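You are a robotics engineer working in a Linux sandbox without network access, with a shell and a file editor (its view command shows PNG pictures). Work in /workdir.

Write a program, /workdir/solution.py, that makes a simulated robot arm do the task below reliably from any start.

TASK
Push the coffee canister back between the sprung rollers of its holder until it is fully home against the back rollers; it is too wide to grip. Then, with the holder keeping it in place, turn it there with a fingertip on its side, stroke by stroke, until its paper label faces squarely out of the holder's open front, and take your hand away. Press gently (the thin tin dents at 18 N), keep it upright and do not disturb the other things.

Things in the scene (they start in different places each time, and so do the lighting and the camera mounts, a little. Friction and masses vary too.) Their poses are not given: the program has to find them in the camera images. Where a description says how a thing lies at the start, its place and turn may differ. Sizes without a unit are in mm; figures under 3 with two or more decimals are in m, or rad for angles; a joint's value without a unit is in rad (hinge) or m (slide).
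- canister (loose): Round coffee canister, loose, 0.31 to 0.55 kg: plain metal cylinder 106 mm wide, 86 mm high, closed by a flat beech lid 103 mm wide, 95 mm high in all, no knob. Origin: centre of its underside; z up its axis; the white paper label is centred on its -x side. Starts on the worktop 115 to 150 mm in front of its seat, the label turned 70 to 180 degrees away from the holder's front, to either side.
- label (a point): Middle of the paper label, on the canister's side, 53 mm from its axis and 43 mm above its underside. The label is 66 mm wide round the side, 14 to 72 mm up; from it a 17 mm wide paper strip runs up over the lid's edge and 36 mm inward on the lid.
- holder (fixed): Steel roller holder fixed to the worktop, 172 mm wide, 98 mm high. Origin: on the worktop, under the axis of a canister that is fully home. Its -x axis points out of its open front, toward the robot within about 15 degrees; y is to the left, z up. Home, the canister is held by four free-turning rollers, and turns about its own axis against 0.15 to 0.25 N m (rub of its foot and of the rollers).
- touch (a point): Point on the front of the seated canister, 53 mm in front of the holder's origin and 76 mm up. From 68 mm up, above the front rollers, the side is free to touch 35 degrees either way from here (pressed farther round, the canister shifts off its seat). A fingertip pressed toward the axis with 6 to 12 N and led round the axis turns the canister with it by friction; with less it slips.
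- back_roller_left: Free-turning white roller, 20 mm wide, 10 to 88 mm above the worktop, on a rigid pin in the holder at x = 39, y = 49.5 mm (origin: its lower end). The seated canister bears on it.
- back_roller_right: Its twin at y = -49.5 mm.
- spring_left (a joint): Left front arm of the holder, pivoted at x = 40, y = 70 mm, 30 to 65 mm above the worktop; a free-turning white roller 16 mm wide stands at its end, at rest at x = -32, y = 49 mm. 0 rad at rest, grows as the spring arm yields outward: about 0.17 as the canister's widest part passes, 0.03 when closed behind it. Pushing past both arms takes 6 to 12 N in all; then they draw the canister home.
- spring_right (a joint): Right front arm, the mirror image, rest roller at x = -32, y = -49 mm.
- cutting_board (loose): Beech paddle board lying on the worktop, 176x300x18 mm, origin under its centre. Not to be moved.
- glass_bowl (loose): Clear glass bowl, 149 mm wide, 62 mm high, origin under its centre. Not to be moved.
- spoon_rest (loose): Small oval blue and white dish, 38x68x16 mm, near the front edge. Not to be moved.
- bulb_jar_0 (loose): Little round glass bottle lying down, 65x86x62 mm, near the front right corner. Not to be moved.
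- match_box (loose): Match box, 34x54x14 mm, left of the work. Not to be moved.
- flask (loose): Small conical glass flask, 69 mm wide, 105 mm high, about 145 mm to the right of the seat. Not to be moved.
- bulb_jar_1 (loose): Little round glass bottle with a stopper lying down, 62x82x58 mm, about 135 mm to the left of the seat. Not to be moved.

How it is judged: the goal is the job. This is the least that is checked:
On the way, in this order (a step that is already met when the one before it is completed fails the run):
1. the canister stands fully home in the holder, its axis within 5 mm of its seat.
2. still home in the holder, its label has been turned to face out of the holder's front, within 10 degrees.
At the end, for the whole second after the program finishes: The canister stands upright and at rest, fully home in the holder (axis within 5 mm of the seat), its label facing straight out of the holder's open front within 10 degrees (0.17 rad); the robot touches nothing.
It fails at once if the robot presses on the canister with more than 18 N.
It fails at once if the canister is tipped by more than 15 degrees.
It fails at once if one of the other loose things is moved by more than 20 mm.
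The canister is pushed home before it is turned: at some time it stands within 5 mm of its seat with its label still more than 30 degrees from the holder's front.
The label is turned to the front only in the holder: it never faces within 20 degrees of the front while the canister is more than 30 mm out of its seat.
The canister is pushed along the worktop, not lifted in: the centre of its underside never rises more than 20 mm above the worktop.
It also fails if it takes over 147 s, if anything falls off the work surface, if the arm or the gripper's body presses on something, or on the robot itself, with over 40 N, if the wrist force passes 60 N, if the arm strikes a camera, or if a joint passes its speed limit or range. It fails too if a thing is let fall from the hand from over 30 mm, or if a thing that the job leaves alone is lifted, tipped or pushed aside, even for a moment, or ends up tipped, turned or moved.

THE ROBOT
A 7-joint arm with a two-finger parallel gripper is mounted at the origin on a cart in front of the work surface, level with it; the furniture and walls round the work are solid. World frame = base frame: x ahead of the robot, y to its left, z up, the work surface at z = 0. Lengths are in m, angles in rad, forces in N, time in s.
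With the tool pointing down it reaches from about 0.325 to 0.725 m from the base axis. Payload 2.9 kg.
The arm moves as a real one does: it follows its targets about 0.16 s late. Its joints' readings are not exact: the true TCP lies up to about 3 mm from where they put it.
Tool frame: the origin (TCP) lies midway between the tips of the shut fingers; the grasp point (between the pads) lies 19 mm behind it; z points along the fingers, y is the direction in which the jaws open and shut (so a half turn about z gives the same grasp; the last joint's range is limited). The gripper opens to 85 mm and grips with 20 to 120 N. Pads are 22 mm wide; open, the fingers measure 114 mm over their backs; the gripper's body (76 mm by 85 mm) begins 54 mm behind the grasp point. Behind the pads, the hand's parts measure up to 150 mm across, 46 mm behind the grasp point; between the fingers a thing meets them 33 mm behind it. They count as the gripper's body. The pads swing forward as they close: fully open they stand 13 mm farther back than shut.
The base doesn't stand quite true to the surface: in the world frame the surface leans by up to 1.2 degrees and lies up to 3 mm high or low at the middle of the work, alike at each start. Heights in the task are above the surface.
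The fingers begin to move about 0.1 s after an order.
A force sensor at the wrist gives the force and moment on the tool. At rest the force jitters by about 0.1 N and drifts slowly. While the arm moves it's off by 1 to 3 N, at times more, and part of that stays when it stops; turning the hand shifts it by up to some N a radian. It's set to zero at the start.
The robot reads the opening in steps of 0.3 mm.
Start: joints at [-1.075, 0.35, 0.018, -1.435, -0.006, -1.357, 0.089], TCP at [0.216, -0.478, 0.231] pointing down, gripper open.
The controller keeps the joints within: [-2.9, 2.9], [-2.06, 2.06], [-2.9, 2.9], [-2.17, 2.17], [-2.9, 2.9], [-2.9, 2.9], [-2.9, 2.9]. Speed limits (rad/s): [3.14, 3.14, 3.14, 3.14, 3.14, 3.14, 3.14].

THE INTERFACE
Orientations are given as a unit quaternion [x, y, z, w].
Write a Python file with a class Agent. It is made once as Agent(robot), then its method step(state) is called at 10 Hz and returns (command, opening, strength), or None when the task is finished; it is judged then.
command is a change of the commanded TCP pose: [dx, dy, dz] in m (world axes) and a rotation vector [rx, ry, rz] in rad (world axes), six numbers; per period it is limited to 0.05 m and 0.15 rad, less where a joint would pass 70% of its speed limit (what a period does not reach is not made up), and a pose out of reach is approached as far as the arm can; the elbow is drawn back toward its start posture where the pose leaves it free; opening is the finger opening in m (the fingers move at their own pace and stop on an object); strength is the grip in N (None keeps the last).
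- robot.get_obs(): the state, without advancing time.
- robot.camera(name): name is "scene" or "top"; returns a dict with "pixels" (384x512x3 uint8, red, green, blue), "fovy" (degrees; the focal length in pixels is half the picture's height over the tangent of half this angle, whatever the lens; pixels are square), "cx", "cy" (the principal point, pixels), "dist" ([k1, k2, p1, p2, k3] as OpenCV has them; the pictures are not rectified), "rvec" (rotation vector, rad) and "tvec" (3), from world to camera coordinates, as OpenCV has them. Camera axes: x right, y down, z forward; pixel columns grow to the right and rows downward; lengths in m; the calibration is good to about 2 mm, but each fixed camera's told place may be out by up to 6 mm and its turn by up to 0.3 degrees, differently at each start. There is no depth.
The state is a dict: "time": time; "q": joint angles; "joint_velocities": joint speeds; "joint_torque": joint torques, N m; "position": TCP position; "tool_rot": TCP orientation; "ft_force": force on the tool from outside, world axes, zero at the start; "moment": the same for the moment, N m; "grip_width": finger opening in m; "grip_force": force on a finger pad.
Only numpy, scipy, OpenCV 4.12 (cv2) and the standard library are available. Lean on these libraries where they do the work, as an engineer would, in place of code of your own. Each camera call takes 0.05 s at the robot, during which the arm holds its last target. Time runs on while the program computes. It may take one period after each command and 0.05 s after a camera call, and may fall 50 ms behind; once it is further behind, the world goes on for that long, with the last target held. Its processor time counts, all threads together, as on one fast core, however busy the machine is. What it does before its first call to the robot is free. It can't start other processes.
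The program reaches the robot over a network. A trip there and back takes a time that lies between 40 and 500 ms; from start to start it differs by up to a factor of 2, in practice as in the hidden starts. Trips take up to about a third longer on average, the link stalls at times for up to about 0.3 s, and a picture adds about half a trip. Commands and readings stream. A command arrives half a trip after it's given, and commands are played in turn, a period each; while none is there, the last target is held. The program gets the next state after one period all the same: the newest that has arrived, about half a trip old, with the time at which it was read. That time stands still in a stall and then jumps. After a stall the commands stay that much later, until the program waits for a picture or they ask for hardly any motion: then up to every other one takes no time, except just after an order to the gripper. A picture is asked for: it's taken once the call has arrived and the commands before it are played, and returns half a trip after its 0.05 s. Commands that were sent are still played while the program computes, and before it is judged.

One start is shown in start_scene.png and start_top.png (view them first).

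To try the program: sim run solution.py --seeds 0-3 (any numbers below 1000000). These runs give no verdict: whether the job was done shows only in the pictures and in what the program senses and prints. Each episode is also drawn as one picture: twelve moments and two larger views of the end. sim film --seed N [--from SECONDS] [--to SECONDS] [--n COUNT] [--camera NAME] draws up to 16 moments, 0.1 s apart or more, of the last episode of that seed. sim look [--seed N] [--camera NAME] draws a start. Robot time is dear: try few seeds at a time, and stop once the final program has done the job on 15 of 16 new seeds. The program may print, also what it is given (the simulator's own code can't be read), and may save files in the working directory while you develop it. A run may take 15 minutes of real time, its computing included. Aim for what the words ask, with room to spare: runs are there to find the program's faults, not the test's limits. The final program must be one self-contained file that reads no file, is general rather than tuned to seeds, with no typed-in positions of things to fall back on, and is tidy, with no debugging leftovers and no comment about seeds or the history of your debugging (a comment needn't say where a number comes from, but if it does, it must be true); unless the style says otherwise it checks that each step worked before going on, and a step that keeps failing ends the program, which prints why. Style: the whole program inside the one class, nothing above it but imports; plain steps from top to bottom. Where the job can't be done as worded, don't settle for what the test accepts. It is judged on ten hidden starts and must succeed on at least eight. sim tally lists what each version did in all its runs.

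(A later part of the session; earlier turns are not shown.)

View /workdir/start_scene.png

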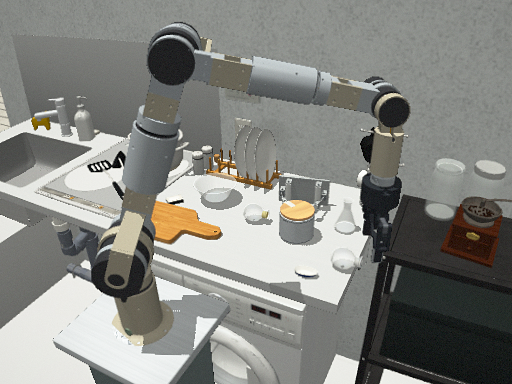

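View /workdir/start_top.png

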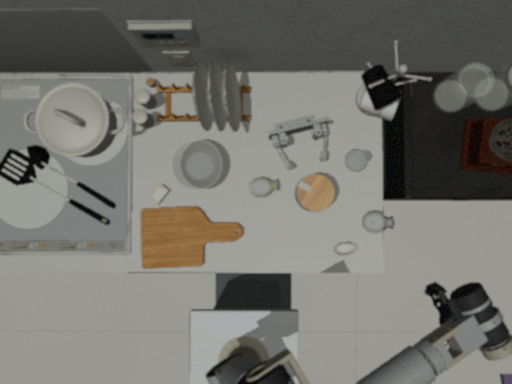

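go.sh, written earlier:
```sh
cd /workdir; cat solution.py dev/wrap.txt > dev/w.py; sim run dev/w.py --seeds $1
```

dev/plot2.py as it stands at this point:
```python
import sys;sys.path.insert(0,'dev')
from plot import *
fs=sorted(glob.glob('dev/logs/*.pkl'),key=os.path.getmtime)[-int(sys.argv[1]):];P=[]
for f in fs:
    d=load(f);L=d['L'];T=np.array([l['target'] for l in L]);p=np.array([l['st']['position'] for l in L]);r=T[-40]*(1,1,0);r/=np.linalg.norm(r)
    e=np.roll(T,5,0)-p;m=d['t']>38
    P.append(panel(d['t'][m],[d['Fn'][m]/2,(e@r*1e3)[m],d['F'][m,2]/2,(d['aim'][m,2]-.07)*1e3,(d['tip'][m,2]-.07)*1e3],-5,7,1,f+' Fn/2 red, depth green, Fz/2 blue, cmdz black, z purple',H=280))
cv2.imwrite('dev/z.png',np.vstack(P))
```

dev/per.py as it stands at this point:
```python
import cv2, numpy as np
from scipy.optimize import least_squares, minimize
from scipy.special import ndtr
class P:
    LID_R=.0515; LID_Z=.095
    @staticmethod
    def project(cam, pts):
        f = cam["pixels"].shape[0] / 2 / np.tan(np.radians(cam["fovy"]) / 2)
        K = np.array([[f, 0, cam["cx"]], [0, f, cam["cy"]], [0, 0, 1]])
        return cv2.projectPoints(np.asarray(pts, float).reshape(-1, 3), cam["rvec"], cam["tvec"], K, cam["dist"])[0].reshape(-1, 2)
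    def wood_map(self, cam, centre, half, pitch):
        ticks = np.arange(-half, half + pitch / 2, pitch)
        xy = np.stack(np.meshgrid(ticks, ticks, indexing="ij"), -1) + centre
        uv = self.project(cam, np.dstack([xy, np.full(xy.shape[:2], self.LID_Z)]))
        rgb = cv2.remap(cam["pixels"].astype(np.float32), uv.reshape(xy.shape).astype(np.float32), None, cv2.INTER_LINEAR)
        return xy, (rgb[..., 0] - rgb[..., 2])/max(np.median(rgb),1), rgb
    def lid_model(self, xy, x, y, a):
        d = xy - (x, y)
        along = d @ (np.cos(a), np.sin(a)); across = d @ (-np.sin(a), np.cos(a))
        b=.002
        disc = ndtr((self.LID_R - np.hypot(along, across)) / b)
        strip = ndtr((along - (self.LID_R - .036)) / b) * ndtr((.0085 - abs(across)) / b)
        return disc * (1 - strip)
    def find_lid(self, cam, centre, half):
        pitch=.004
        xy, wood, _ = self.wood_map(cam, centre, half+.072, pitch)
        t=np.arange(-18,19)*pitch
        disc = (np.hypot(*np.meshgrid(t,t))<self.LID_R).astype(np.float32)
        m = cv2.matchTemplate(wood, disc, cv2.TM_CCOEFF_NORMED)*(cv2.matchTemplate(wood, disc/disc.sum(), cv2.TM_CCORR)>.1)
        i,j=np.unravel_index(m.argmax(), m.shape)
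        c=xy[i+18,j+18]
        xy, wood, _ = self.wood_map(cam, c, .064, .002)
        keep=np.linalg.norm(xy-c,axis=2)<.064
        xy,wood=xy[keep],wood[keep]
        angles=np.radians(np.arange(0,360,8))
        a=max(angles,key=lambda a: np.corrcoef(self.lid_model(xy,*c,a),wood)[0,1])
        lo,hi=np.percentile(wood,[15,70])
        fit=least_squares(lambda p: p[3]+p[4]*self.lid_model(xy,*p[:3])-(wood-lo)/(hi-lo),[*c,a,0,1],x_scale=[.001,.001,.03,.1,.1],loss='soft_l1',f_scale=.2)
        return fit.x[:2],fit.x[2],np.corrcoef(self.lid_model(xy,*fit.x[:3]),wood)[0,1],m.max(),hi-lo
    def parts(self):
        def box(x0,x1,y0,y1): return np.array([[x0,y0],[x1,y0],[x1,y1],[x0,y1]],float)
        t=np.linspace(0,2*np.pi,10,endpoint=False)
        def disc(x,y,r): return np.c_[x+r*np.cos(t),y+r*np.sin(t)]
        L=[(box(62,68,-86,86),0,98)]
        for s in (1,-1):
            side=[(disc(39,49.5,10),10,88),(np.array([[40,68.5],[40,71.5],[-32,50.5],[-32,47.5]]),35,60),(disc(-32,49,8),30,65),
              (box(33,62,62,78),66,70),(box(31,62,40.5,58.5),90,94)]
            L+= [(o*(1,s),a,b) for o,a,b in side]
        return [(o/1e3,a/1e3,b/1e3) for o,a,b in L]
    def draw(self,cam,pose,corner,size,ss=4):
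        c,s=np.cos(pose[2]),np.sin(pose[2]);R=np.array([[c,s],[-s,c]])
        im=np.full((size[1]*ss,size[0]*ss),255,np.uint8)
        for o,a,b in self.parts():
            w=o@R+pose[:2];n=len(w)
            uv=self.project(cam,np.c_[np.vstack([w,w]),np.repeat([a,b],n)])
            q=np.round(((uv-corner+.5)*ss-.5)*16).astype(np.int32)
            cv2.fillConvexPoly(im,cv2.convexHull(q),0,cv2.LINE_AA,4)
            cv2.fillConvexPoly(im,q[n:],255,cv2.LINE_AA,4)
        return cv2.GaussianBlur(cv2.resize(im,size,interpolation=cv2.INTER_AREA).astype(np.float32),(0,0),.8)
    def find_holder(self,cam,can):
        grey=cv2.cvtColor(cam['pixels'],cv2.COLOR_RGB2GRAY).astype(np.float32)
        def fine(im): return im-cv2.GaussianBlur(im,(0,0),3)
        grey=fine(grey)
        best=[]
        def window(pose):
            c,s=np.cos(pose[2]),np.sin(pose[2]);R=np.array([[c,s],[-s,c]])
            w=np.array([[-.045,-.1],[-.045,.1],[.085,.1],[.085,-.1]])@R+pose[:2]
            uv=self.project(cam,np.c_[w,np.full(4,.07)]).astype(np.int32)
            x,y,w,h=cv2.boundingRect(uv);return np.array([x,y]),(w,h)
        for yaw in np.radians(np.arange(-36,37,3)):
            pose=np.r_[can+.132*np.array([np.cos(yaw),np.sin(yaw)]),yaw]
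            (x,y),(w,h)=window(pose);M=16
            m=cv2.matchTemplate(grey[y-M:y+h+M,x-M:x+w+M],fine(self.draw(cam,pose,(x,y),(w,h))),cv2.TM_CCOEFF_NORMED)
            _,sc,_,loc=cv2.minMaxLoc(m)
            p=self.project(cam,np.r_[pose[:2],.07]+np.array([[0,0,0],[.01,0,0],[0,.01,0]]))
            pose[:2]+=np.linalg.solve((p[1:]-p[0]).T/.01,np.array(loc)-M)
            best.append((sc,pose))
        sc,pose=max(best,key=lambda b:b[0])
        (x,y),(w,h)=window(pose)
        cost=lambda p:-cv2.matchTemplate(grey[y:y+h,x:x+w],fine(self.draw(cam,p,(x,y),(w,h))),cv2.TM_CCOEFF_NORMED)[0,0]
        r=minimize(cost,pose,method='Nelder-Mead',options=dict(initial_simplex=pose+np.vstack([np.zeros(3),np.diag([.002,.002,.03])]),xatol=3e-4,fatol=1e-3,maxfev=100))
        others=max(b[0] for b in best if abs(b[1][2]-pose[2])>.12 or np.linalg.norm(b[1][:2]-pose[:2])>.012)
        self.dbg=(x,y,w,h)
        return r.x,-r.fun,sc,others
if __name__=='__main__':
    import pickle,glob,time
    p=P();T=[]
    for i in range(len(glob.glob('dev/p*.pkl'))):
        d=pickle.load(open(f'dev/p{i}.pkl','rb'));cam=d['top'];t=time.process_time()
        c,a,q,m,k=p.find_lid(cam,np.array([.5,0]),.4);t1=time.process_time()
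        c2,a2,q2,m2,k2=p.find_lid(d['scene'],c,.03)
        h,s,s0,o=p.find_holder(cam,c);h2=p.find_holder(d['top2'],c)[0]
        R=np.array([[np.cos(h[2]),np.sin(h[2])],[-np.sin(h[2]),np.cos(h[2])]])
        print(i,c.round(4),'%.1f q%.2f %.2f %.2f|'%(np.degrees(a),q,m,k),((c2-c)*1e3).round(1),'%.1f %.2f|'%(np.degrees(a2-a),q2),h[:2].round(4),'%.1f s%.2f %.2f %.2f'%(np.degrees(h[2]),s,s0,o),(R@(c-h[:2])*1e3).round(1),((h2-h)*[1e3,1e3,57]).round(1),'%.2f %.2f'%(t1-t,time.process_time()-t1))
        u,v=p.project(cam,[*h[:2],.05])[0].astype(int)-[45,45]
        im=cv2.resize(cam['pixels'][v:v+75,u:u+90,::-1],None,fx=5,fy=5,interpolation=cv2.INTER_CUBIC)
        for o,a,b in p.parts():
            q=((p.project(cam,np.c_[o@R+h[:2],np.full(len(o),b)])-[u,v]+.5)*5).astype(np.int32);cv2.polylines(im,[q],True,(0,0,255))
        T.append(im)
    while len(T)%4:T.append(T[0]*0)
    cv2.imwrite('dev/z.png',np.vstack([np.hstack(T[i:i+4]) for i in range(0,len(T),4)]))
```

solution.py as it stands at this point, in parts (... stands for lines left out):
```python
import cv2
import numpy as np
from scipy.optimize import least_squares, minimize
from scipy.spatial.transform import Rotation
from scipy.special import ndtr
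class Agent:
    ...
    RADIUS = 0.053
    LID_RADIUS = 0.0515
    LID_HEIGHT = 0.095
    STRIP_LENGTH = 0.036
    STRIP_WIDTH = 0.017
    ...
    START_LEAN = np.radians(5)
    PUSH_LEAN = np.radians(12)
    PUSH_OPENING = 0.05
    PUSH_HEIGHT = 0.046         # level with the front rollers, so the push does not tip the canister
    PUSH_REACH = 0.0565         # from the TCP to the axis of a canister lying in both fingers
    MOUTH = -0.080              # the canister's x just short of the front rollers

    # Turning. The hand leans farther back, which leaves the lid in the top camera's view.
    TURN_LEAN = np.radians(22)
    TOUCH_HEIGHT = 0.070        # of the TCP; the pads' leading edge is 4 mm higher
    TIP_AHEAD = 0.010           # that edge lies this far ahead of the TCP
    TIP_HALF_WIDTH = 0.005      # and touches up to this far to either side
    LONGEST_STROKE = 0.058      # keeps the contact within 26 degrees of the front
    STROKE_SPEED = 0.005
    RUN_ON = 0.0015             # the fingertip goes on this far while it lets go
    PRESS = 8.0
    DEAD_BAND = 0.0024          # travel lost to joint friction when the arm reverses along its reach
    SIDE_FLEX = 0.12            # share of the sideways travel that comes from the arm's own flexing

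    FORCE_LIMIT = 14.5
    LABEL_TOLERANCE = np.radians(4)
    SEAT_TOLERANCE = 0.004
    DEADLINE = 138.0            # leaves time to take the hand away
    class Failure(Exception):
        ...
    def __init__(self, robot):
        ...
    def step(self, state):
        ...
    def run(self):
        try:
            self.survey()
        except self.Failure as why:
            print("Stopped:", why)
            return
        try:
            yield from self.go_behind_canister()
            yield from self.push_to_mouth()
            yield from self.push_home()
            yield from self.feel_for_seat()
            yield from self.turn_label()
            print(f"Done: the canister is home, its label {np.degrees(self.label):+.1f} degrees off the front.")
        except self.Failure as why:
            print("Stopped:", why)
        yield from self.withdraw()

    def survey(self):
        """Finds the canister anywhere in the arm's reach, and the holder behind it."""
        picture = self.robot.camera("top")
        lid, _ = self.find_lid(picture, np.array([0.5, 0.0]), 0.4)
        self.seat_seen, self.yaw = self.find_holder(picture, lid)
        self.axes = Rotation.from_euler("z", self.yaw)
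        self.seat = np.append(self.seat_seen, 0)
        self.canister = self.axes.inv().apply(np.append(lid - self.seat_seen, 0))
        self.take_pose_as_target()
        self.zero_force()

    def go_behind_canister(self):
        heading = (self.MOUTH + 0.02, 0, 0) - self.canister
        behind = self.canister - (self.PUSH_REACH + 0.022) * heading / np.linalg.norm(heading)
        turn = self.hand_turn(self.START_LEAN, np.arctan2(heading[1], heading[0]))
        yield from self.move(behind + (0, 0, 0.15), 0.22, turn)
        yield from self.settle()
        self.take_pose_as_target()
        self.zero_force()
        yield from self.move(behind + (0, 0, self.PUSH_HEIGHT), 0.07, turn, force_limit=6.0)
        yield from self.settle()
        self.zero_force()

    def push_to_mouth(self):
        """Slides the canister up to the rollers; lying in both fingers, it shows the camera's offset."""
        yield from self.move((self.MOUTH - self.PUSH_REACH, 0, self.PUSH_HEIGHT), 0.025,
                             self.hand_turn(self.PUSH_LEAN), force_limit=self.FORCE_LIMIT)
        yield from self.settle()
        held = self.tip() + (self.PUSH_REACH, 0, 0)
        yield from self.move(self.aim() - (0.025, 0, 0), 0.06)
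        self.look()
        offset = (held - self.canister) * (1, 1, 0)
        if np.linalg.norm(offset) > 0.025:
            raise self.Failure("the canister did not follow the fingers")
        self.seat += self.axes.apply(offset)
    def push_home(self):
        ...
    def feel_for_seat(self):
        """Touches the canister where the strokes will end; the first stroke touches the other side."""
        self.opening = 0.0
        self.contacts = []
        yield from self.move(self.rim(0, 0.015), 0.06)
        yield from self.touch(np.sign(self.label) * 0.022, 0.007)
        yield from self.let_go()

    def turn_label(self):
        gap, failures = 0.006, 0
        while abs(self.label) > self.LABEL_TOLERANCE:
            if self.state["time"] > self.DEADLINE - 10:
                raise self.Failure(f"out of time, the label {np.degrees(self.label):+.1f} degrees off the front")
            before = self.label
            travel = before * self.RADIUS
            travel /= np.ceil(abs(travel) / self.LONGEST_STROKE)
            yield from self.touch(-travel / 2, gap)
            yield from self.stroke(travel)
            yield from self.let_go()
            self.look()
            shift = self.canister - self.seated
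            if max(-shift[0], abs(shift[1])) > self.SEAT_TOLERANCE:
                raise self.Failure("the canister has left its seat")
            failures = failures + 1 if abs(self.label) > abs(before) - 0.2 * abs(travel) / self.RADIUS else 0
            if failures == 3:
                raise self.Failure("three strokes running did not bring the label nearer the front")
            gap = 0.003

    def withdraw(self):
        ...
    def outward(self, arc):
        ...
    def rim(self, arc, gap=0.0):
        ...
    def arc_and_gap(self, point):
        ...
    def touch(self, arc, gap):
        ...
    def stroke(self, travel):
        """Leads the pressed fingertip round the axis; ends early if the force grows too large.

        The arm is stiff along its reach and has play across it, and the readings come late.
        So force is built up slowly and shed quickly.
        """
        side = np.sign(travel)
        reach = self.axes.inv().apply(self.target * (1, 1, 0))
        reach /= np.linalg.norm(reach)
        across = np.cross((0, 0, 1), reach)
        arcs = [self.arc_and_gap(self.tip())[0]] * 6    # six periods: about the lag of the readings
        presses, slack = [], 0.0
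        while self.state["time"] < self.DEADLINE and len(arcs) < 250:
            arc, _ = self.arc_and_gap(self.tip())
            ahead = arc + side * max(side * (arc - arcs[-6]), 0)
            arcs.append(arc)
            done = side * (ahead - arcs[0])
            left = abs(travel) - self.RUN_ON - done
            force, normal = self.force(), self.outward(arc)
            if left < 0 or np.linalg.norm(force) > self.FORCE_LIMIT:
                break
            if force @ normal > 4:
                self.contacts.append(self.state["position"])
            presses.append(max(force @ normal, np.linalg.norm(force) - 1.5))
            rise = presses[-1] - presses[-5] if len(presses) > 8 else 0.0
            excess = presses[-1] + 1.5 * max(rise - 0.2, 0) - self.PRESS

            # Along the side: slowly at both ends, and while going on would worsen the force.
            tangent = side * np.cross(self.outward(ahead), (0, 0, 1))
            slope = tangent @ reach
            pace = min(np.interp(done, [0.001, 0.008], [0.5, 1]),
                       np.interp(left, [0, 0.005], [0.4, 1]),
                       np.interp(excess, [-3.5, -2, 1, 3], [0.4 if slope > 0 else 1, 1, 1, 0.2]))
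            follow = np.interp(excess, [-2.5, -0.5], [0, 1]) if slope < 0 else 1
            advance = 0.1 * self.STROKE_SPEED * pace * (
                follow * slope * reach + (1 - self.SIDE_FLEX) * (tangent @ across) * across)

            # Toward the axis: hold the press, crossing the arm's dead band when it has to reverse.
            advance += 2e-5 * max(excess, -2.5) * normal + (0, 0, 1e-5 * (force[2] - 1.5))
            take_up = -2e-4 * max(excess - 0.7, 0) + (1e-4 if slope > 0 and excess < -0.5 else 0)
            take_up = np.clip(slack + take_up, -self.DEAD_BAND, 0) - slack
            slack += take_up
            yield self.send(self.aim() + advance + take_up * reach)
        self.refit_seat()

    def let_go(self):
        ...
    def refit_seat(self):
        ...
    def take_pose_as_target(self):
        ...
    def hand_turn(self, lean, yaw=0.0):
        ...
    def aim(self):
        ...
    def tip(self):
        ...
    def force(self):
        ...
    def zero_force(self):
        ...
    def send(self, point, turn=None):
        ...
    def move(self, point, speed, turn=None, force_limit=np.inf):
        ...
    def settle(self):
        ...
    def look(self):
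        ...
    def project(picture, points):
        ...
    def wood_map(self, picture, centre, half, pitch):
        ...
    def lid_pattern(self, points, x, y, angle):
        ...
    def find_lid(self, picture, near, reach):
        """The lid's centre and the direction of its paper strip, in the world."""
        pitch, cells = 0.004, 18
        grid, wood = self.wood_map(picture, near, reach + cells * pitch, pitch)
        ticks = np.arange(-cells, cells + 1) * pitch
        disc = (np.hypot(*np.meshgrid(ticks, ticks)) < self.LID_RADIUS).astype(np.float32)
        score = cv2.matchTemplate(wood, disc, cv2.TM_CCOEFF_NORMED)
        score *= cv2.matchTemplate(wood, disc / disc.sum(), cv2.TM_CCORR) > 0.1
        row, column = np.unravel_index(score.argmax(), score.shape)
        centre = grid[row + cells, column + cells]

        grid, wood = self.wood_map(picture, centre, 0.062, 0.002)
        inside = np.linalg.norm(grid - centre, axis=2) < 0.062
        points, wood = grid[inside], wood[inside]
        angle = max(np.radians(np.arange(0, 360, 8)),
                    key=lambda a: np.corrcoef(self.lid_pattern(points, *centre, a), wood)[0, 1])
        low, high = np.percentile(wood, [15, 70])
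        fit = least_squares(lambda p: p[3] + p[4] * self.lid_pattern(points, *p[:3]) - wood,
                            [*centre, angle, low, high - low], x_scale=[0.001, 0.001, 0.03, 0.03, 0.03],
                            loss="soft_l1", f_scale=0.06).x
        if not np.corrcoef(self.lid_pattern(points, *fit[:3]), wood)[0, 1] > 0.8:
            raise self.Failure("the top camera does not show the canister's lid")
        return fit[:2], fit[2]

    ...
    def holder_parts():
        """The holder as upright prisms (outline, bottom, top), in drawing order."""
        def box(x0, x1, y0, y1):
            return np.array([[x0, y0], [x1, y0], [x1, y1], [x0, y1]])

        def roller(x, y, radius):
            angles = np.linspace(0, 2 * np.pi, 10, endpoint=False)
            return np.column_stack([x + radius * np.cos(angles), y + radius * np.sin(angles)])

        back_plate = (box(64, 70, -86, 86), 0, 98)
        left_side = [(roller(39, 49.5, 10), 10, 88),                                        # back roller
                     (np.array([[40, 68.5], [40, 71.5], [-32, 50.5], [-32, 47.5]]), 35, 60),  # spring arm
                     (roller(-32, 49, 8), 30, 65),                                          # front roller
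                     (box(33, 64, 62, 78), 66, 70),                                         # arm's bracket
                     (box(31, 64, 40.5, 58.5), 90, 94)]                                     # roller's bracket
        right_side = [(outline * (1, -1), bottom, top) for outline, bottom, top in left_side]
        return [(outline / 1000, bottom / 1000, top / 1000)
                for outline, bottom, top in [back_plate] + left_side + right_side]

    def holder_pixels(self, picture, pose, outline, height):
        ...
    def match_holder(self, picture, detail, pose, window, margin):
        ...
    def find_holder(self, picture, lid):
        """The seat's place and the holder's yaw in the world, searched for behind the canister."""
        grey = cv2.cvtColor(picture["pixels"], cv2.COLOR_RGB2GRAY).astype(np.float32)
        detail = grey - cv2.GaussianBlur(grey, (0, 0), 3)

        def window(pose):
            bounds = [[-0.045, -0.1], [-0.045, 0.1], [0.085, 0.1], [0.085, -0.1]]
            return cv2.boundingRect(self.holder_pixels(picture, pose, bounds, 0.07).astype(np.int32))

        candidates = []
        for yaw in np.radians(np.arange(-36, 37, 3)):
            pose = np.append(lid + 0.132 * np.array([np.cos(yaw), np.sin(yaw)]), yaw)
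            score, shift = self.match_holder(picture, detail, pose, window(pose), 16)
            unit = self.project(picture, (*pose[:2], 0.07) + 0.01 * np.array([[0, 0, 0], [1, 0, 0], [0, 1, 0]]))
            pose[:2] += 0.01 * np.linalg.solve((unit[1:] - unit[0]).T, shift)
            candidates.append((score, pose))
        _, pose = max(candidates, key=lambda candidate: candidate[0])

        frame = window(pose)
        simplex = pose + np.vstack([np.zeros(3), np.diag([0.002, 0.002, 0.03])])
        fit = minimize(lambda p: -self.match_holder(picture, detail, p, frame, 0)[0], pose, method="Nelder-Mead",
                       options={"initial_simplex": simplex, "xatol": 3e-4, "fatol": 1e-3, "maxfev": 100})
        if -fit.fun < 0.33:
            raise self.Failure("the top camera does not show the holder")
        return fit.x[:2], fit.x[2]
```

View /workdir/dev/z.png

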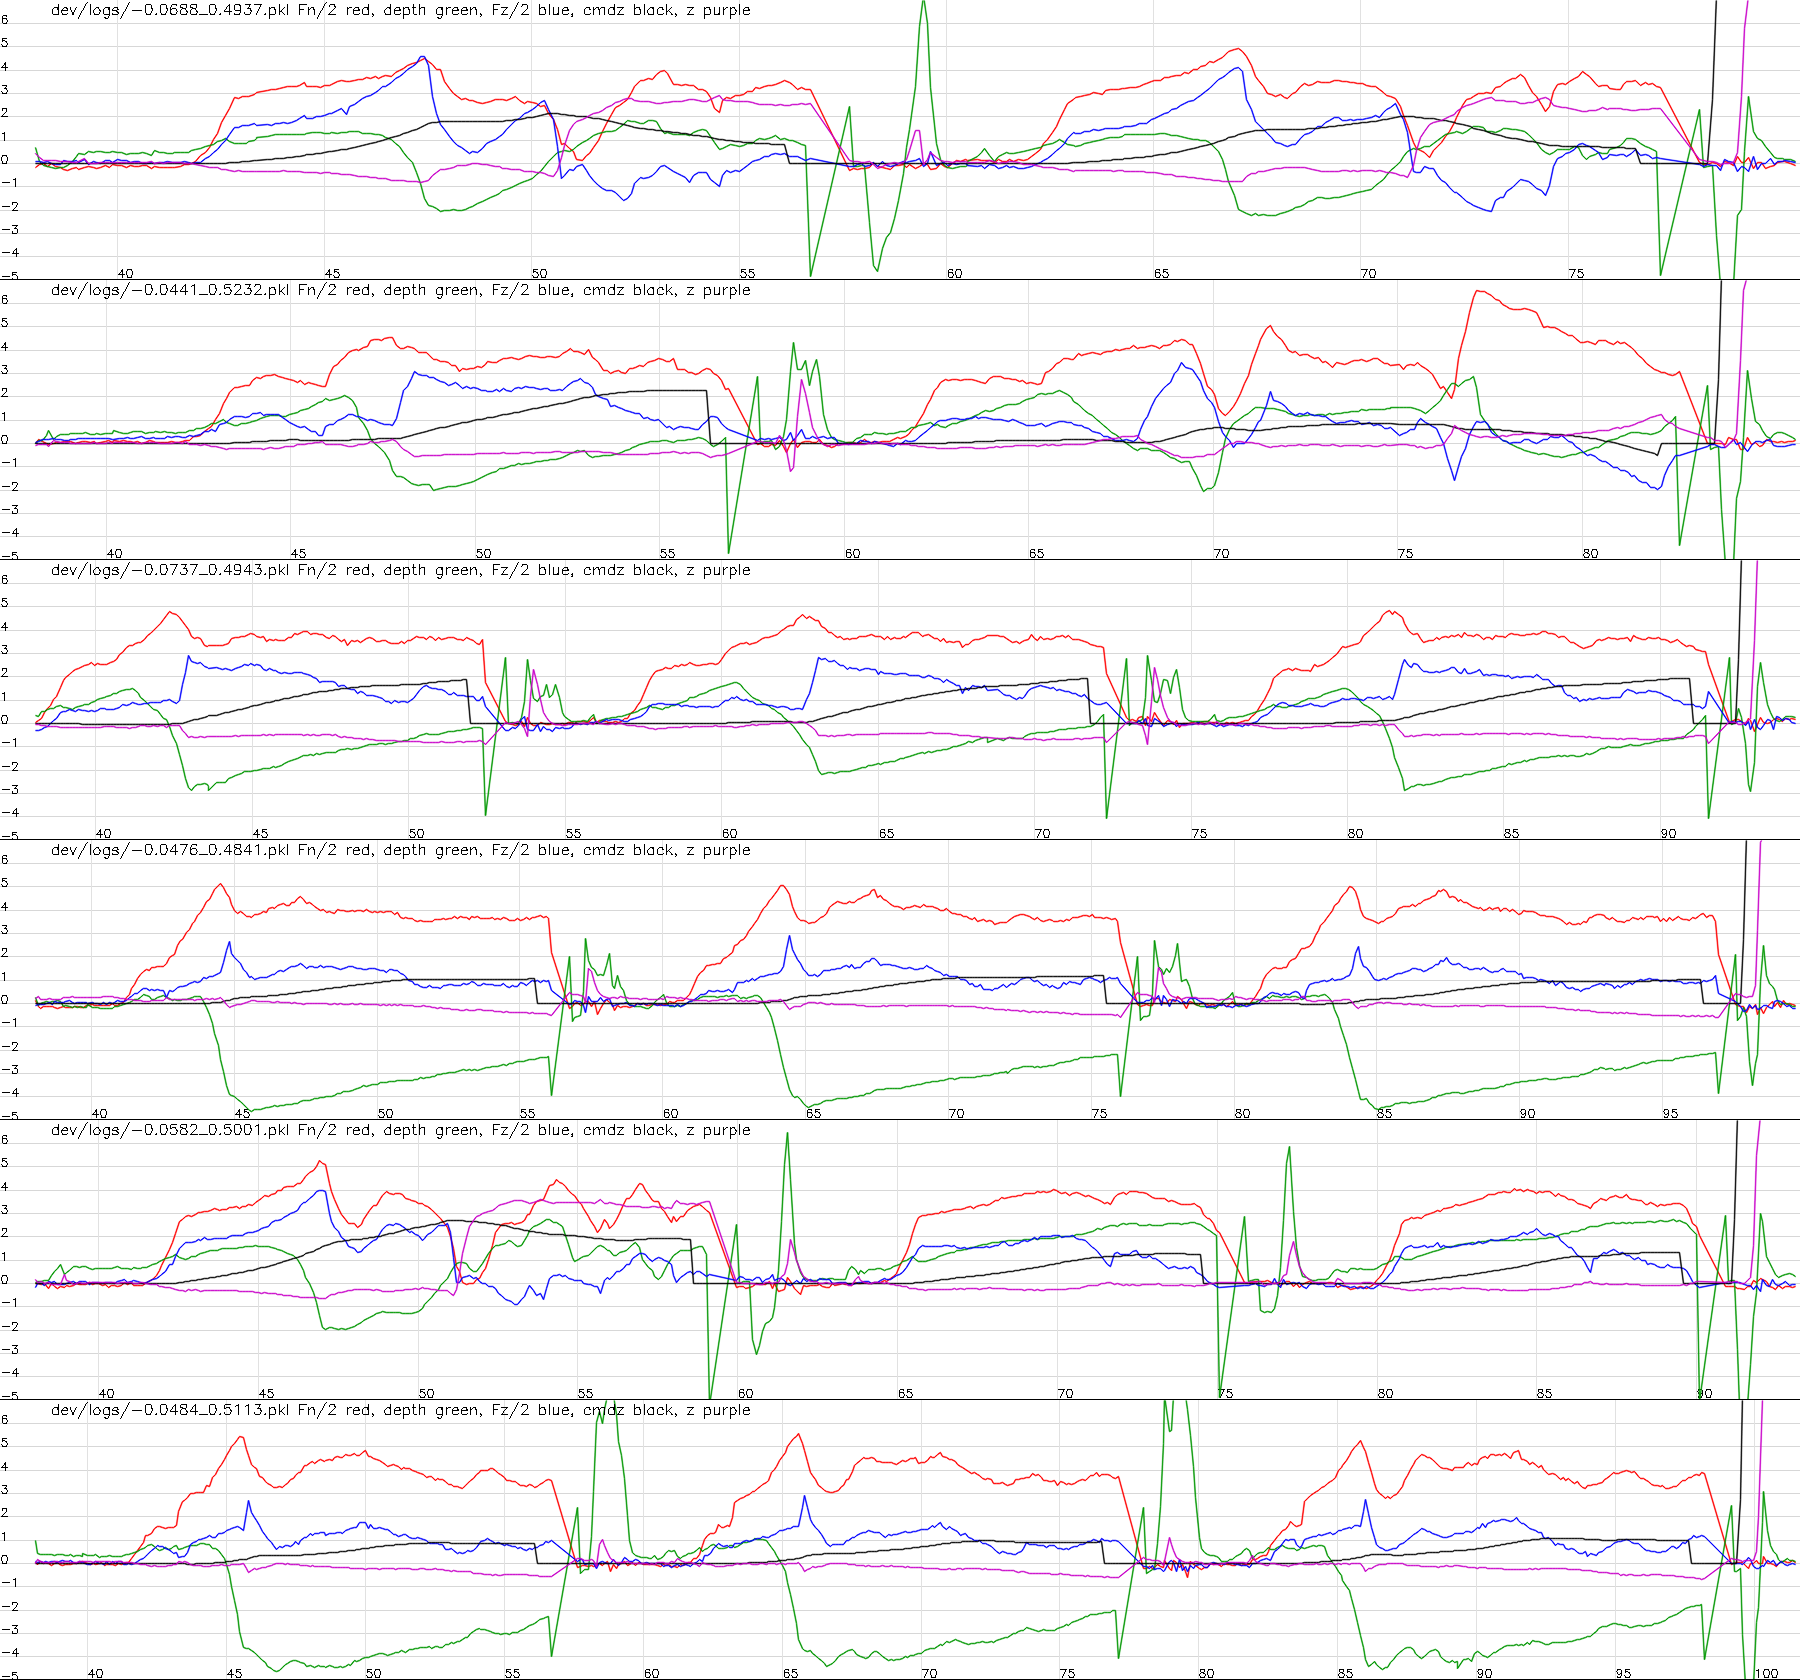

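```bash
cd /workdir; python3 - <<'E'
s=open('solution.py').read()
def rep(a,b):
    global s
    assert s.count(a)==1,(a,s.count(a)); s=s.replace(a,b)
rep("""            advance += 2e-5 * max(excess, -2.5) * normal + (0, 0, 1e-5 * (force[2] - 1.5))
""","""            advance += 2e-5 * max(excess, -2.5) * normal
            if presses[-1] < 4.5:
                slack = 0.0                             # lightly loaded, the arm makes up its own dead band
""")
rep("""            slack += take_up
""","""            slack += take_up

            # Up and down: give way to the load that friction builds up, the faster the larger it is.
            advance[2] = np.interp(force[2], [-5, -2, 1.5, 4, 7], [-1.2e-4, -3e-5, 0, 3e-5, 2.2e-4])
""")
open('solution.py','w').write(s)
E
sh dev/go.sh 4,7,10,11;python3 dev/plot.py 4
```

View /workdir/dev/z.png

```text
seed 4: ran (85.28 s, 0.16 s of it while the program computed)
  peaks (forces smoothed over 0.04 s; joint_speed as a share of its limit): {'wrist_N': 11.98, 'joint_speed': 0.18}
  printed:
    t15.4 can [-89.3   3.5] label 115.5 seat-seen [0. 0.]
    t26.6 can [0.  1.2] label 114.1 seat-seen [ 9.4 -3.1]
    t57.1 can [0.1 1.2] label 61.1 seat-seen [10.2 -0.2]
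    t80.5 can [0.5 1.3] label 0.7 seat-seen [10.4 -0.9]
    Done: the canister is home, its label +0.7 degrees off the front.
    log -0.0441_0.5232 yaw -12.0 seat [ 0.629 -0.216  0.   ]
seed 7: ran (96.17 s, 0.17 s of it while the program computed)
  peaks (forces smoothed over 0.04 s; joint_speed as a share of its limit): {'wrist_N': 12.17, 'joint_speed': 0.18}
  printed:
    t15.6 can [-80.1   2.7] label -103.4 seat-seen [0. 0.]
    t26.1 can [-0.9 -0.8] label -104.8 seat-seen [ 0.1 -2.7]
    t56.6 can [-0.5 -0.8] label -56.1 seat-seen [ 0.3 -2.7]
    t78.3 can [-0.4 -0.7] label -16.9 seat-seen [ 0.3 -2.7]
    t91.1 can [-0.4 -0.6] label -2.6 seat-seen [ 0.3 -2.7]
    Done: the canister is home, its label -2.6 degrees off the front.
    log -0.0688_0.4937 yaw -7.7 seat [ 0.564 -0.172  0.   ]
seed 10: ran (81.92 s, 0.14 s of it while the program computed)
  peaks (forces smoothed over 0.04 s; joint_speed as a share of its limit): {'wrist_N': 13.14, 'joint_speed': 0.18}
  printed:
    t15.6 can [-82.8   5. ] label -110.6 seat-seen [0. 0.]
    t26.2 can [-0.8 -1.1] label -113.3 seat-seen [ 2.5 -5.2]
    t56.6 can [-0.4 -1.1] label -57.7 seat-seen [ 3.1 -4.5]
    t77.2 can [-0.3 -0.9] label -2.4 seat-seen [ 3.1 -4.3]
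    Done: the canister is home, its label -2.4 degrees off the front.
    log -0.0582_0.5001 yaw -10.3 seat [ 0.622 -0.216  0.   ]
seed 11: ran (82.43 s, 0.21 s of it while the program computed)
  peaks (forces smoothed over 0.04 s; joint_speed as a share of its limit): {'wrist_N': 11.17, 'joint_speed': 0.23}
  printed:
    t15.6 can [-90.    0.6] label 106.9 seat-seen [0. 0.]
    t26.8 can [-0.5 -0.2] label 106.2 seat-seen [10.4  1.3]
    t55.6 can [ 0.2 -0.2] label 51.6 seat-seen [10.4  1.9]
    t77.6 can [ 0.3 -0.4] label 0.3 seat-seen [10.4  1.8]
    Done: the canister is home, its label +0.3 degrees off the front.
    log -0.0550_0.5182 yaw -13.0 seat [ 0.599 -0.122  0.   ]
seed 4 drawn, picture: /workdir/pics/film_40_4.png
seed 7 drawn, picture: /workdir/pics/film_40_7.png
seed 10 drawn, picture: /workdir/pics/film_40_10.png
seed 11 drawn, picture: /workdir/pics/film_40_11.png
4 run
```

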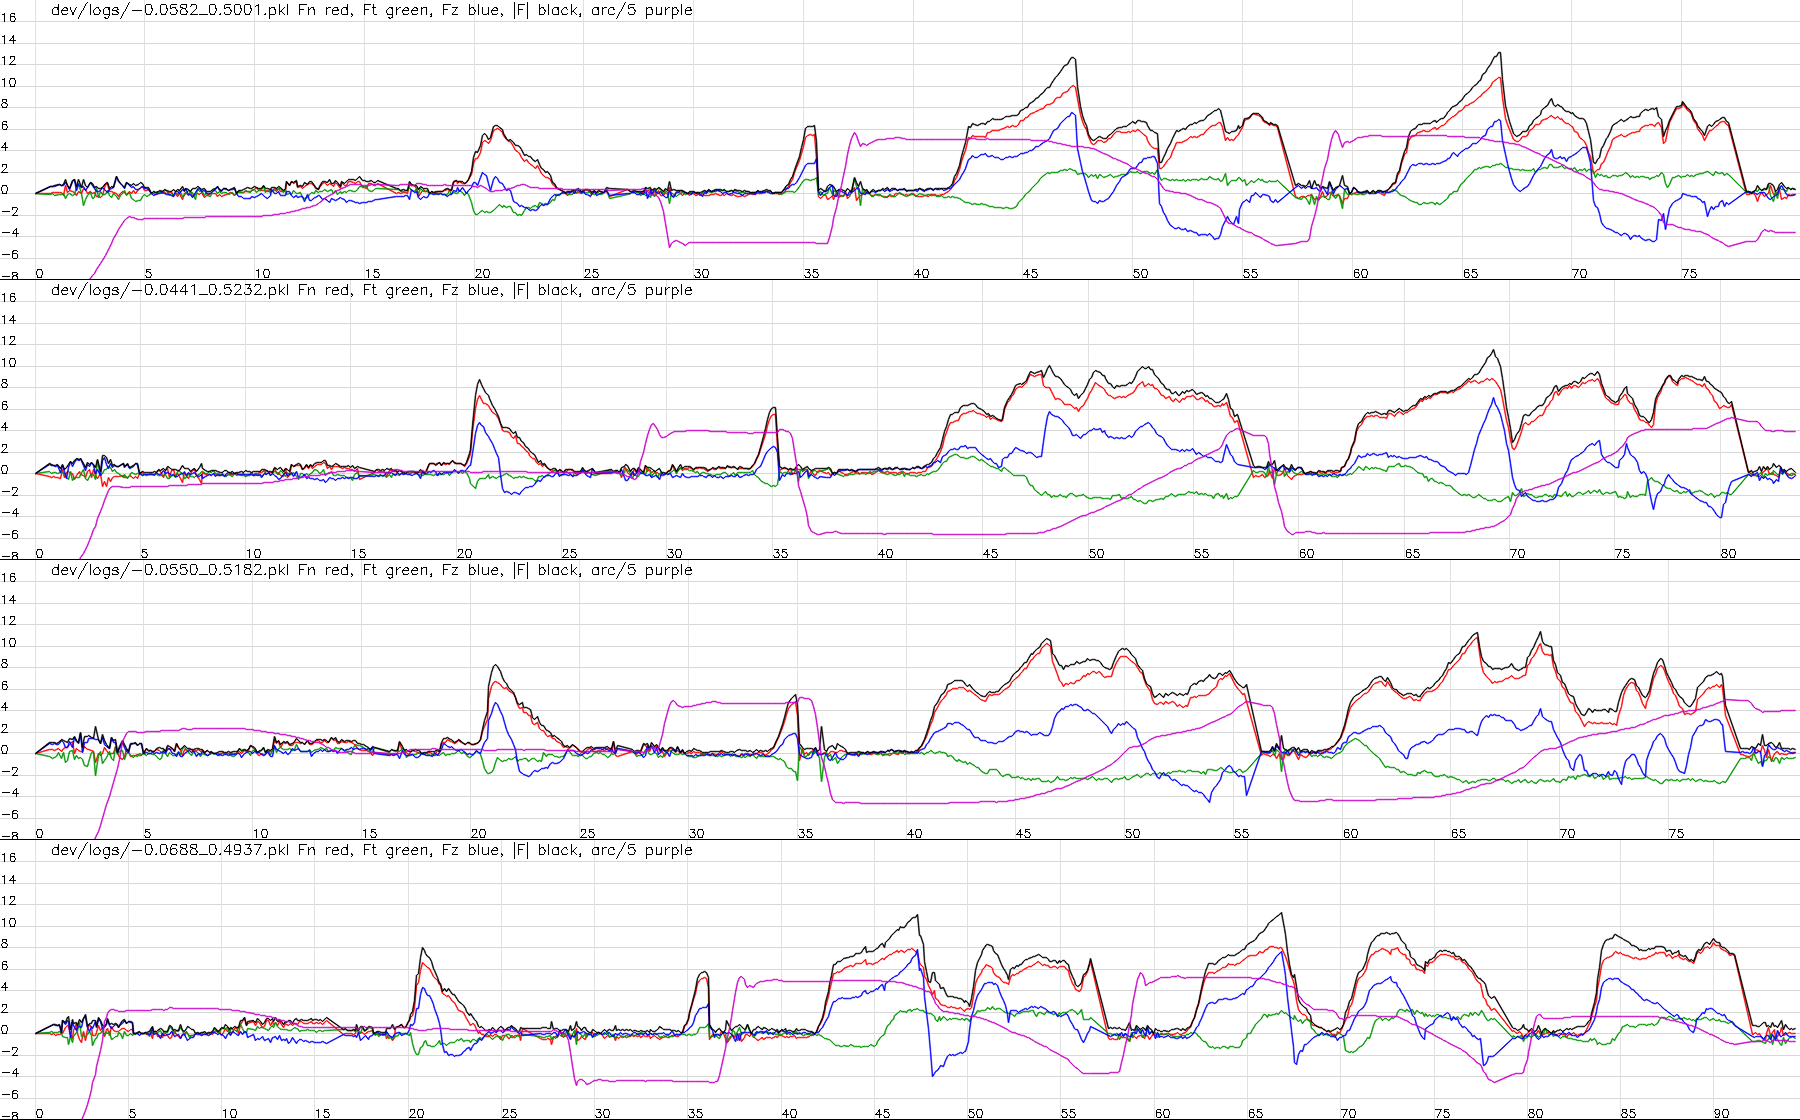

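```bash
cd /workdir; python3 - <<'E'
s=open('solution.py').read()
def rep(a,b):
    global s
    assert s.count(a)==1,(a,s.count(a)); s=s.replace(a,b)
rep("""            print(f"Done: the canister is home, its label {np.degrees(self.label):+.1f} degrees off the front.")
        except self.Failure as why:
            print("Stopped:", why)
        yield from self.withdraw()
""","""            yield from self.withdraw()
            self.confirm()
        except self.Failure as why:
            print("Stopped:", why)
            yield from self.withdraw()
""")
rep("""            shift = self.canister - self.seated
            if max(-shift[0], abs(shift[1])) > self.SEAT_TOLERANCE:
                raise self.Failure("the canister has left its seat")
""","""            self.check_seated()
            print(f"Stroke of {np.degrees(abs(travel) / self.RADIUS):.0f} degrees: "
                  f"label from {np.degrees(before):+.0f} to {np.degrees(self.label):+.0f}.")
""")
rep("""    def turn_label(self):
""","""    def turn_label(self):
        \"\"\"Shares the turn still needed among equal strokes, and looks again after each one.\"\"\"
""")
rep("""    def go_behind_canister(self):
""","""    def go_behind_canister(self):
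        \"\"\"Lowers the half-open fingers on the robot's side of the canister, facing the holder's mouth.\"\"\"
""")
rep("""        yield from self.settle()

    # ---------------------------------------------------------------- the fingertip""","""        yield from self.settle()

    def confirm(self):
        self.look()
        self.check_seated()
        if abs(self.label) > 1.5 * self.LABEL_TOLERANCE:
            raise self.Failure("the label turned away as the hand left")
        print(f"Done: the canister stands {1000 * np.linalg.norm(self.canister):.1f} mm from its seat, "
              f"its label {np.degrees(self.label):+.1f} degrees off the front.")

    def check_seated(self):
        shift = self.canister - self.seated
        if max(-shift[0], abs(shift[1])) > self.SEAT_TOLERANCE:
            raise self.Failure("the canister has left its seat")

    # ---------------------------------------------------------------- the fingertip""")
rep("(outline, bottom, top), in drawing order.","(outline, bottom, top), in drawing order; written in mm, returned in m.")
rep("    LONGEST_STROKE = 0.058      # keeps the contact within 26 degrees of the front","    LONGEST_STROKE = 0.058      # keeps the contact within about 26 degrees of the front")
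rep("""            presses.append(max(""","""
            # How far the press is above its set value, looking ahead while it rises.
            presses.append(max(""")
open('solution.py','w').write(s)
E
cat > dev/vm.py <<'E'
import sys,glob,pickle,numpy as np,re
src=open('solution.py').read().replace("        if not np.corrcoef(self.lid_pattern(points, *fit[:3]), wood)[0, 1] > 0.8:","        self.q=np.corrcoef(self.lid_pattern(points, *fit[:3]), wood)[0, 1]\n        if not self.q>.8:").replace("        if -fit.fun < 0.33:","        self.h=(-fit.fun,max(c[0] for c in candidates if np.linalg.norm(c[1][:2]-pose[:2])>.015))\n        if -fit.fun < 0.33:")
exec(src);A=Agent(None);Q=[];H=[]
for f in glob.glob('dev/logs/*.pkl')+glob.glob('dev/p*.pkl'):
    d=pickle.load(open(f,'rb'));pics=d.get('pics') or [d['top']]
    lid,_=A.find_lid(pics[0],np.array([.5,0]),.4);Q.append(A.q);s,y=A.find_holder(pics[0],lid);H.append(A.h)
    for p in pics[1:]:A.find_lid(p,s,.16);Q.append(A.q)
print(len(Q),np.sort(Q)[:6].round(3));print(np.array(sorted(H)).round(2).T)
E
python3 dev/vm.py; sed -n 1,290p solution.py
```

```text
71 [0.938 0.944 0.945 0.946 0.948 0.949]
[[0.5  0.5  0.53 0.6  0.6  0.63 0.63 0.65 0.66 0.66 0.67 0.75 0.76 0.77
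  0.78 0.78 0.79 0.8  0.81 0.83 0.83 0.83 0.84 0.84 0.86 0.86]
 [0.25 0.25 0.21 0.16 0.16 0.14 0.14 0.18 0.18 0.19 0.15 0.2  0.2  0.16
  0.19 0.19 0.19 0.19 0.22 0.18 0.18 0.21 0.2  0.2  0.21 0.21]]
import cv2
import numpy as np
from scipy.optimize import least_squares, minimize
from scipy.spatial.transform import Rotation
from scipy.special import ndtr


class Agent:
    """Pushes the canister home with two fingers, then turns it with the shut fingertips.

    The job is the generator `run`, which yields one command per period. Hand positions and
    forces are in holder axes: x into the holder, y to the left, z up, the origin at the seat.
    """

    # Canister
    RADIUS = 0.053
    LID_RADIUS = 0.0515
    LID_HEIGHT = 0.095
    STRIP_LENGTH = 0.036
    STRIP_WIDTH = 0.017

    # Pushing. The hand leans back so that only the tips touch; near the base it can lean little.
    START_LEAN = np.radians(5)
    PUSH_LEAN = np.radians(12)
    PUSH_OPENING = 0.05
    PUSH_HEIGHT = 0.046         # level with the front rollers, so the push does not tip the canister
    PUSH_REACH = 0.0565         # from the TCP to the axis of a canister lying in both fingers
    MOUTH = -0.080              # the canister's x just short of the front rollers

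    # Turning. The hand leans farther back, which leaves the lid in the top camera's view.
    TURN_LEAN = np.radians(22)
    TOUCH_HEIGHT = 0.070        # of the TCP; the pads' leading edge is 4 mm higher
    TIP_AHEAD = 0.010           # that edge lies this far ahead of the TCP
    TIP_HALF_WIDTH = 0.005      # and touches up to this far to either side
    LONGEST_STROKE = 0.058      # keeps the contact within about 26 degrees of the front
    STROKE_SPEED = 0.005
    RUN_ON = 0.0015             # the fingertip goes on this far while it lets go
    PRESS = 8.0
    DEAD_BAND = 0.0024          # travel lost to joint friction when the arm reverses along its reach
    SIDE_FLEX = 0.12            # share of the sideways travel that comes from the arm's own flexing

    FORCE_LIMIT = 14.5
    LABEL_TOLERANCE = np.radians(4)
    SEAT_TOLERANCE = 0.004
    DEADLINE = 138.0            # leaves time to take the hand away

    class Failure(Exception):
        """A step that could not be done."""

    def __init__(self, robot):
        self.robot = robot
        self.state = None
        self.opening = self.PUSH_OPENING
        self.job = self.run()

    def step(self, state):
        if self.state is not None and state["time"] <= self.state["time"]:
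            return np.zeros(6), self.opening, None      # the link has stalled: do not move blind
        self.state = state
        return next(self.job, None)

    # ---------------------------------------------------------------- the job

    def run(self):
        try:
            self.survey()
        except self.Failure as why:
            print("Stopped:", why)
            return
        try:
            yield from self.go_behind_canister()
            yield from self.push_to_mouth()
            yield from self.push_home()
            yield from self.feel_for_seat()
            yield from self.turn_label()
            yield from self.withdraw()
            self.confirm()
        except self.Failure as why:
            print("Stopped:", why)
            yield from self.withdraw()

    def survey(self):
        """Finds the canister anywhere in the arm's reach, and the holder behind it."""
        picture = self.robot.camera("top")
        lid, _ = self.find_lid(picture, np.array([0.5, 0.0]), 0.4)
        self.seat_seen, self.yaw = self.find_holder(picture, lid)
        self.axes = Rotation.from_euler("z", self.yaw)
        self.seat = np.append(self.seat_seen, 0)
        self.canister = self.axes.inv().apply(np.append(lid - self.seat_seen, 0))
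        self.take_pose_as_target()
        self.zero_force()

    def go_behind_canister(self):
        """Lowers the half-open fingers on the robot's side of the canister, facing the holder's mouth."""
        heading = (self.MOUTH + 0.02, 0, 0) - self.canister
        behind = self.canister - (self.PUSH_REACH + 0.022) * heading / np.linalg.norm(heading)
        turn = self.hand_turn(self.START_LEAN, np.arctan2(heading[1], heading[0]))
        yield from self.move(behind + (0, 0, 0.15), 0.22, turn)
        yield from self.settle()
        self.take_pose_as_target()
        self.zero_force()
        yield from self.move(behind + (0, 0, self.PUSH_HEIGHT), 0.07, turn, force_limit=6.0)
        yield from self.settle()
        self.zero_force()

    def push_to_mouth(self):
        """Slides the canister up to the rollers; lying in both fingers, it shows the camera's offset."""
        yield from self.move((self.MOUTH - self.PUSH_REACH, 0, self.PUSH_HEIGHT), 0.025,
                             self.hand_turn(self.PUSH_LEAN), force_limit=self.FORCE_LIMIT)
        yield from self.settle()
        held = self.tip() + (self.PUSH_REACH, 0, 0)
        yield from self.move(self.aim() - (0.025, 0, 0), 0.06)
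        self.look()
        offset = (held - self.canister) * (1, 1, 0)
        if np.linalg.norm(offset) > 0.025:
            raise self.Failure("the canister did not follow the fingers")
        self.seat += self.axes.apply(offset)

    def push_home(self):
        """Pushes past the rollers, which draw the canister in; if they do not, pushes all the way."""
        for last, tolerance in ((-0.012, self.SEAT_TOLERANCE), (0.004, 2 * self.SEAT_TOLERANCE)):
            yield from self.move(self.canister + (-self.PUSH_REACH - 0.004, 0, self.PUSH_HEIGHT), 0.05,
                                 self.hand_turn(self.PUSH_LEAN))
            yield from self.settle()
            self.zero_force()
            while (depth := self.aim()[0] + self.PUSH_REACH) < last:
                force = self.force()
                near_home = depth > -0.012
                if np.linalg.norm(force) > (6.0 if near_home else self.FORCE_LIMIT + 1):
                    break
                advance = 0.0002 if near_home else np.interp(np.linalg.norm(force), [7, 12], [0.001, 0.0003])
                yield self.send(self.aim() + (advance, 0.00004 * force[1], 0.00003 * force[2]))
            yield from self.move(self.aim() - (0.025, 0, 0), 0.06, self.hand_turn(self.TURN_LEAN))
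            self.look()
            if np.linalg.norm(self.canister) < tolerance:
                self.seated = self.canister     # marks the seat more exactly than the holder's picture
                return
        raise self.Failure("the canister does not go home between the rollers")

    def feel_for_seat(self):
        """Touches the canister where the strokes will end; the first stroke touches the other side."""
        self.opening = 0.0
        self.contacts = []
        yield from self.move(self.rim(0, 0.015), 0.06)
        yield from self.touch(np.sign(self.label) * 0.022, 0.007)
        yield from self.let_go()

    def turn_label(self):
        """Shares the turn still needed among equal strokes, and looks again after each one."""
        gap, failures = 0.006, 0
        while abs(self.label) > self.LABEL_TOLERANCE:
            if self.state["time"] > self.DEADLINE - 10:
                raise self.Failure(f"out of time, the label {np.degrees(self.label):+.1f} degrees off the front")
            before = self.label
            travel = before * self.RADIUS
            travel /= np.ceil(abs(travel) / self.LONGEST_STROKE)
            yield from self.touch(-travel / 2, gap)
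            yield from self.stroke(travel)
            yield from self.let_go()
            self.look()
            self.check_seated()
            print(f"Stroke of {np.degrees(abs(travel) / self.RADIUS):.0f} degrees: "
                  f"label from {np.degrees(before):+.0f} to {np.degrees(self.label):+.0f}.")
            failures = failures + 1 if abs(self.label) > abs(before) - 0.2 * abs(travel) / self.RADIUS else 0
            if failures == 3:
                raise self.Failure("three strokes running did not bring the label nearer the front")
            gap = 0.003

    def withdraw(self):
        yield from self.move(self.aim() - (0.02, 0, 0), 0.08)
        yield from self.move(self.aim() + (0, 0, 0.08), 0.15)
        yield from self.settle()

    def confirm(self):
        self.look()
        self.check_seated()
        if abs(self.label) > 1.5 * self.LABEL_TOLERANCE:
            raise self.Failure("the label turned away as the hand left")
        print(f"Done: the canister stands {1000 * np.linalg.norm(self.canister):.1f} mm from its seat, "
              f"its label {np.degrees(self.label):+.1f} degrees off the front.")

    def check_seated(self):
        shift = self.canister - self.seated
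        if max(-shift[0], abs(shift[1])) > self.SEAT_TOLERANCE:
            raise self.Failure("the canister has left its seat")

    # ---------------------------------------------------------------- the fingertip on the canister
    # A place on the canister's side is an "arc": the TCP's path from the front, positive to the left.

    def outward(self, arc):
        angle = (arc - np.clip(arc, -self.TIP_HALF_WIDTH, self.TIP_HALF_WIDTH)) / self.RADIUS
        return np.array([-np.cos(angle), np.sin(angle), 0])

    def rim(self, arc, gap=0.0):
        """Where the TCP is when the fingertip stands `gap` off the seated canister."""
        flat = np.clip(arc, -self.TIP_HALF_WIDTH, self.TIP_HALF_WIDTH)
        return (-self.TIP_AHEAD, flat, self.TOUCH_HEIGHT) + (self.RADIUS + gap) * self.outward(arc)

    def arc_and_gap(self, point):
        """The inverse of `rim`."""
        flat = np.clip(point[..., 1], -self.TIP_HALF_WIDTH, self.TIP_HALF_WIDTH)
        front, left = -point[..., 0] - self.TIP_AHEAD, point[..., 1] - flat
        return flat + self.RADIUS * np.arctan2(left, front), np.hypot(front, left) - self.RADIUS

    def touch(self, arc, gap):
        """Goes round to `arc` and creeps in from `gap` away until the fingertip bears on the canister."""
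        start, _ = self.arc_and_gap(self.aim())
        for place in np.linspace(start, arc, int(abs(arc - start) / 0.005) + 2):
            yield self.send(self.rim(place, 0.011))
        yield from self.move(self.rim(arc, gap), 0.03)
        yield from self.settle()
        self.zero_force()
        normal = self.outward(arc)
        while self.force() @ normal < 1.2:
            if self.arc_and_gap(self.aim())[1] < -0.012:
                raise self.Failure("the fingertip does not find the canister")
            yield self.send(self.aim() - 0.00018 * normal)
        for count in range(40):
            if self.force() @ normal > 3.5:
                break
            yield self.send(self.aim() - (0.0001 if count > 3 else 0.0) * normal)
        else:
            raise self.Failure("the canister gives way under the fingertip")
        self.contacts += [self.state["position"]] * 10
        self.refit_seat()

    def stroke(self, travel):
        """Leads the pressed fingertip round the axis; ends early if the force grows too large.

        The arm is stiff along its reach and has play across it, and the readings come late.
        So force is built up slowly and shed quickly.
        """
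        side = np.sign(travel)
        reach = self.axes.inv().apply(self.target * (1, 1, 0))
        reach /= np.linalg.norm(reach)
        across = np.cross((0, 0, 1), reach)
        arcs = [self.arc_and_gap(self.tip())[0]] * 6    # six periods: about the lag of the readings
        presses, slack = [], 0.0
        while self.state["time"] < self.DEADLINE and len(arcs) < 250:
            arc, _ = self.arc_and_gap(self.tip())
            ahead = arc + side * max(side * (arc - arcs[-6]), 0)
            arcs.append(arc)
            done = side * (ahead - arcs[0])
            left = abs(travel) - self.RUN_ON - done
            force, normal = self.force(), self.outward(arc)
            if left < 0 or np.linalg.norm(force) > self.FORCE_LIMIT:
                break
            if force @ normal > 4:
                self.contacts.append(self.state["position"])

            # How far the press is above its set value, looking ahead while it rises.
            presses.append(max(force @ normal, np.linalg.norm(force) - 1.5))
            rise = presses[-1] - presses[-5] if len(presses) > 8 else 0.0
            excess = presses[-1] + 1.5 * max(rise - 0.2, 0) - self.PRESS

            # Along the side: slowly at both ends, and while going on would worsen the force.
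            tangent = side * np.cross(self.outward(ahead), (0, 0, 1))
            slope = tangent @ reach
            pace = min(np.interp(done, [0.001, 0.008], [0.5, 1]),
                       np.interp(left, [0, 0.005], [0.4, 1]),
                       np.interp(excess, [-3.5, -2, 1, 3], [0.4 if slope > 0 else 1, 1, 1, 0.2]))
            follow = np.interp(excess, [-2.5, -0.5], [0, 1]) if slope < 0 else 1
            advance = 0.1 * self.STROKE_SPEED * pace * (
                follow * slope * reach + (1 - self.SIDE_FLEX) * (tangent @ across) * across)

            # Toward the axis: hold the press, crossing the arm's dead band when it has to reverse.
            advance += 2e-5 * max(excess, -2.5) * normal
            if presses[-1] < 4.5:
                slack = 0.0                             # lightly loaded, the arm makes up its own dead band
            take_up = -2e-4 * max(excess - 0.7, 0) + (1e-4 if slope > 0 and excess < -0.5 else 0)
            take_up = np.clip(slack + take_up, -self.DEAD_BAND, 0) - slack
            slack += take_up

            # Up and down: give way to the load that friction builds up, the faster the larger it is.
            advance[2] = np.interp(force[2], [-5, -2, 1.5, 4, 7], [-1.2e-4, -3e-5, 0, 3e-5, 2.2e-4])
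            yield self.send(self.aim() + advance + take_up * reach)
        self.refit_seat()

    def let_go(self):
        """Lifts the fingertip straight off the side from where it really is."""
        arc, _ = self.arc_and_gap(self.tip())
        for gap in (0.004, 0.008, 0.011, 0.011, 0.011):
            yield self.send(self.rim(arc, gap))

    def refit_seat(self):
        """Moves the seat, in the arm's own reckoning, to fit all places touched so far."""
        points = self.axes.inv().apply(np.array(self.contacts) - self.seat)
        fit = least_squares(lambda c: np.append(self.arc_and_gap(points - np.append(c, 0))[1], 0.3 * c),
                            np.zeros(2), x_scale=0.001)
        self.seat += self.axes.apply(np.append(fit.x, 0))
```

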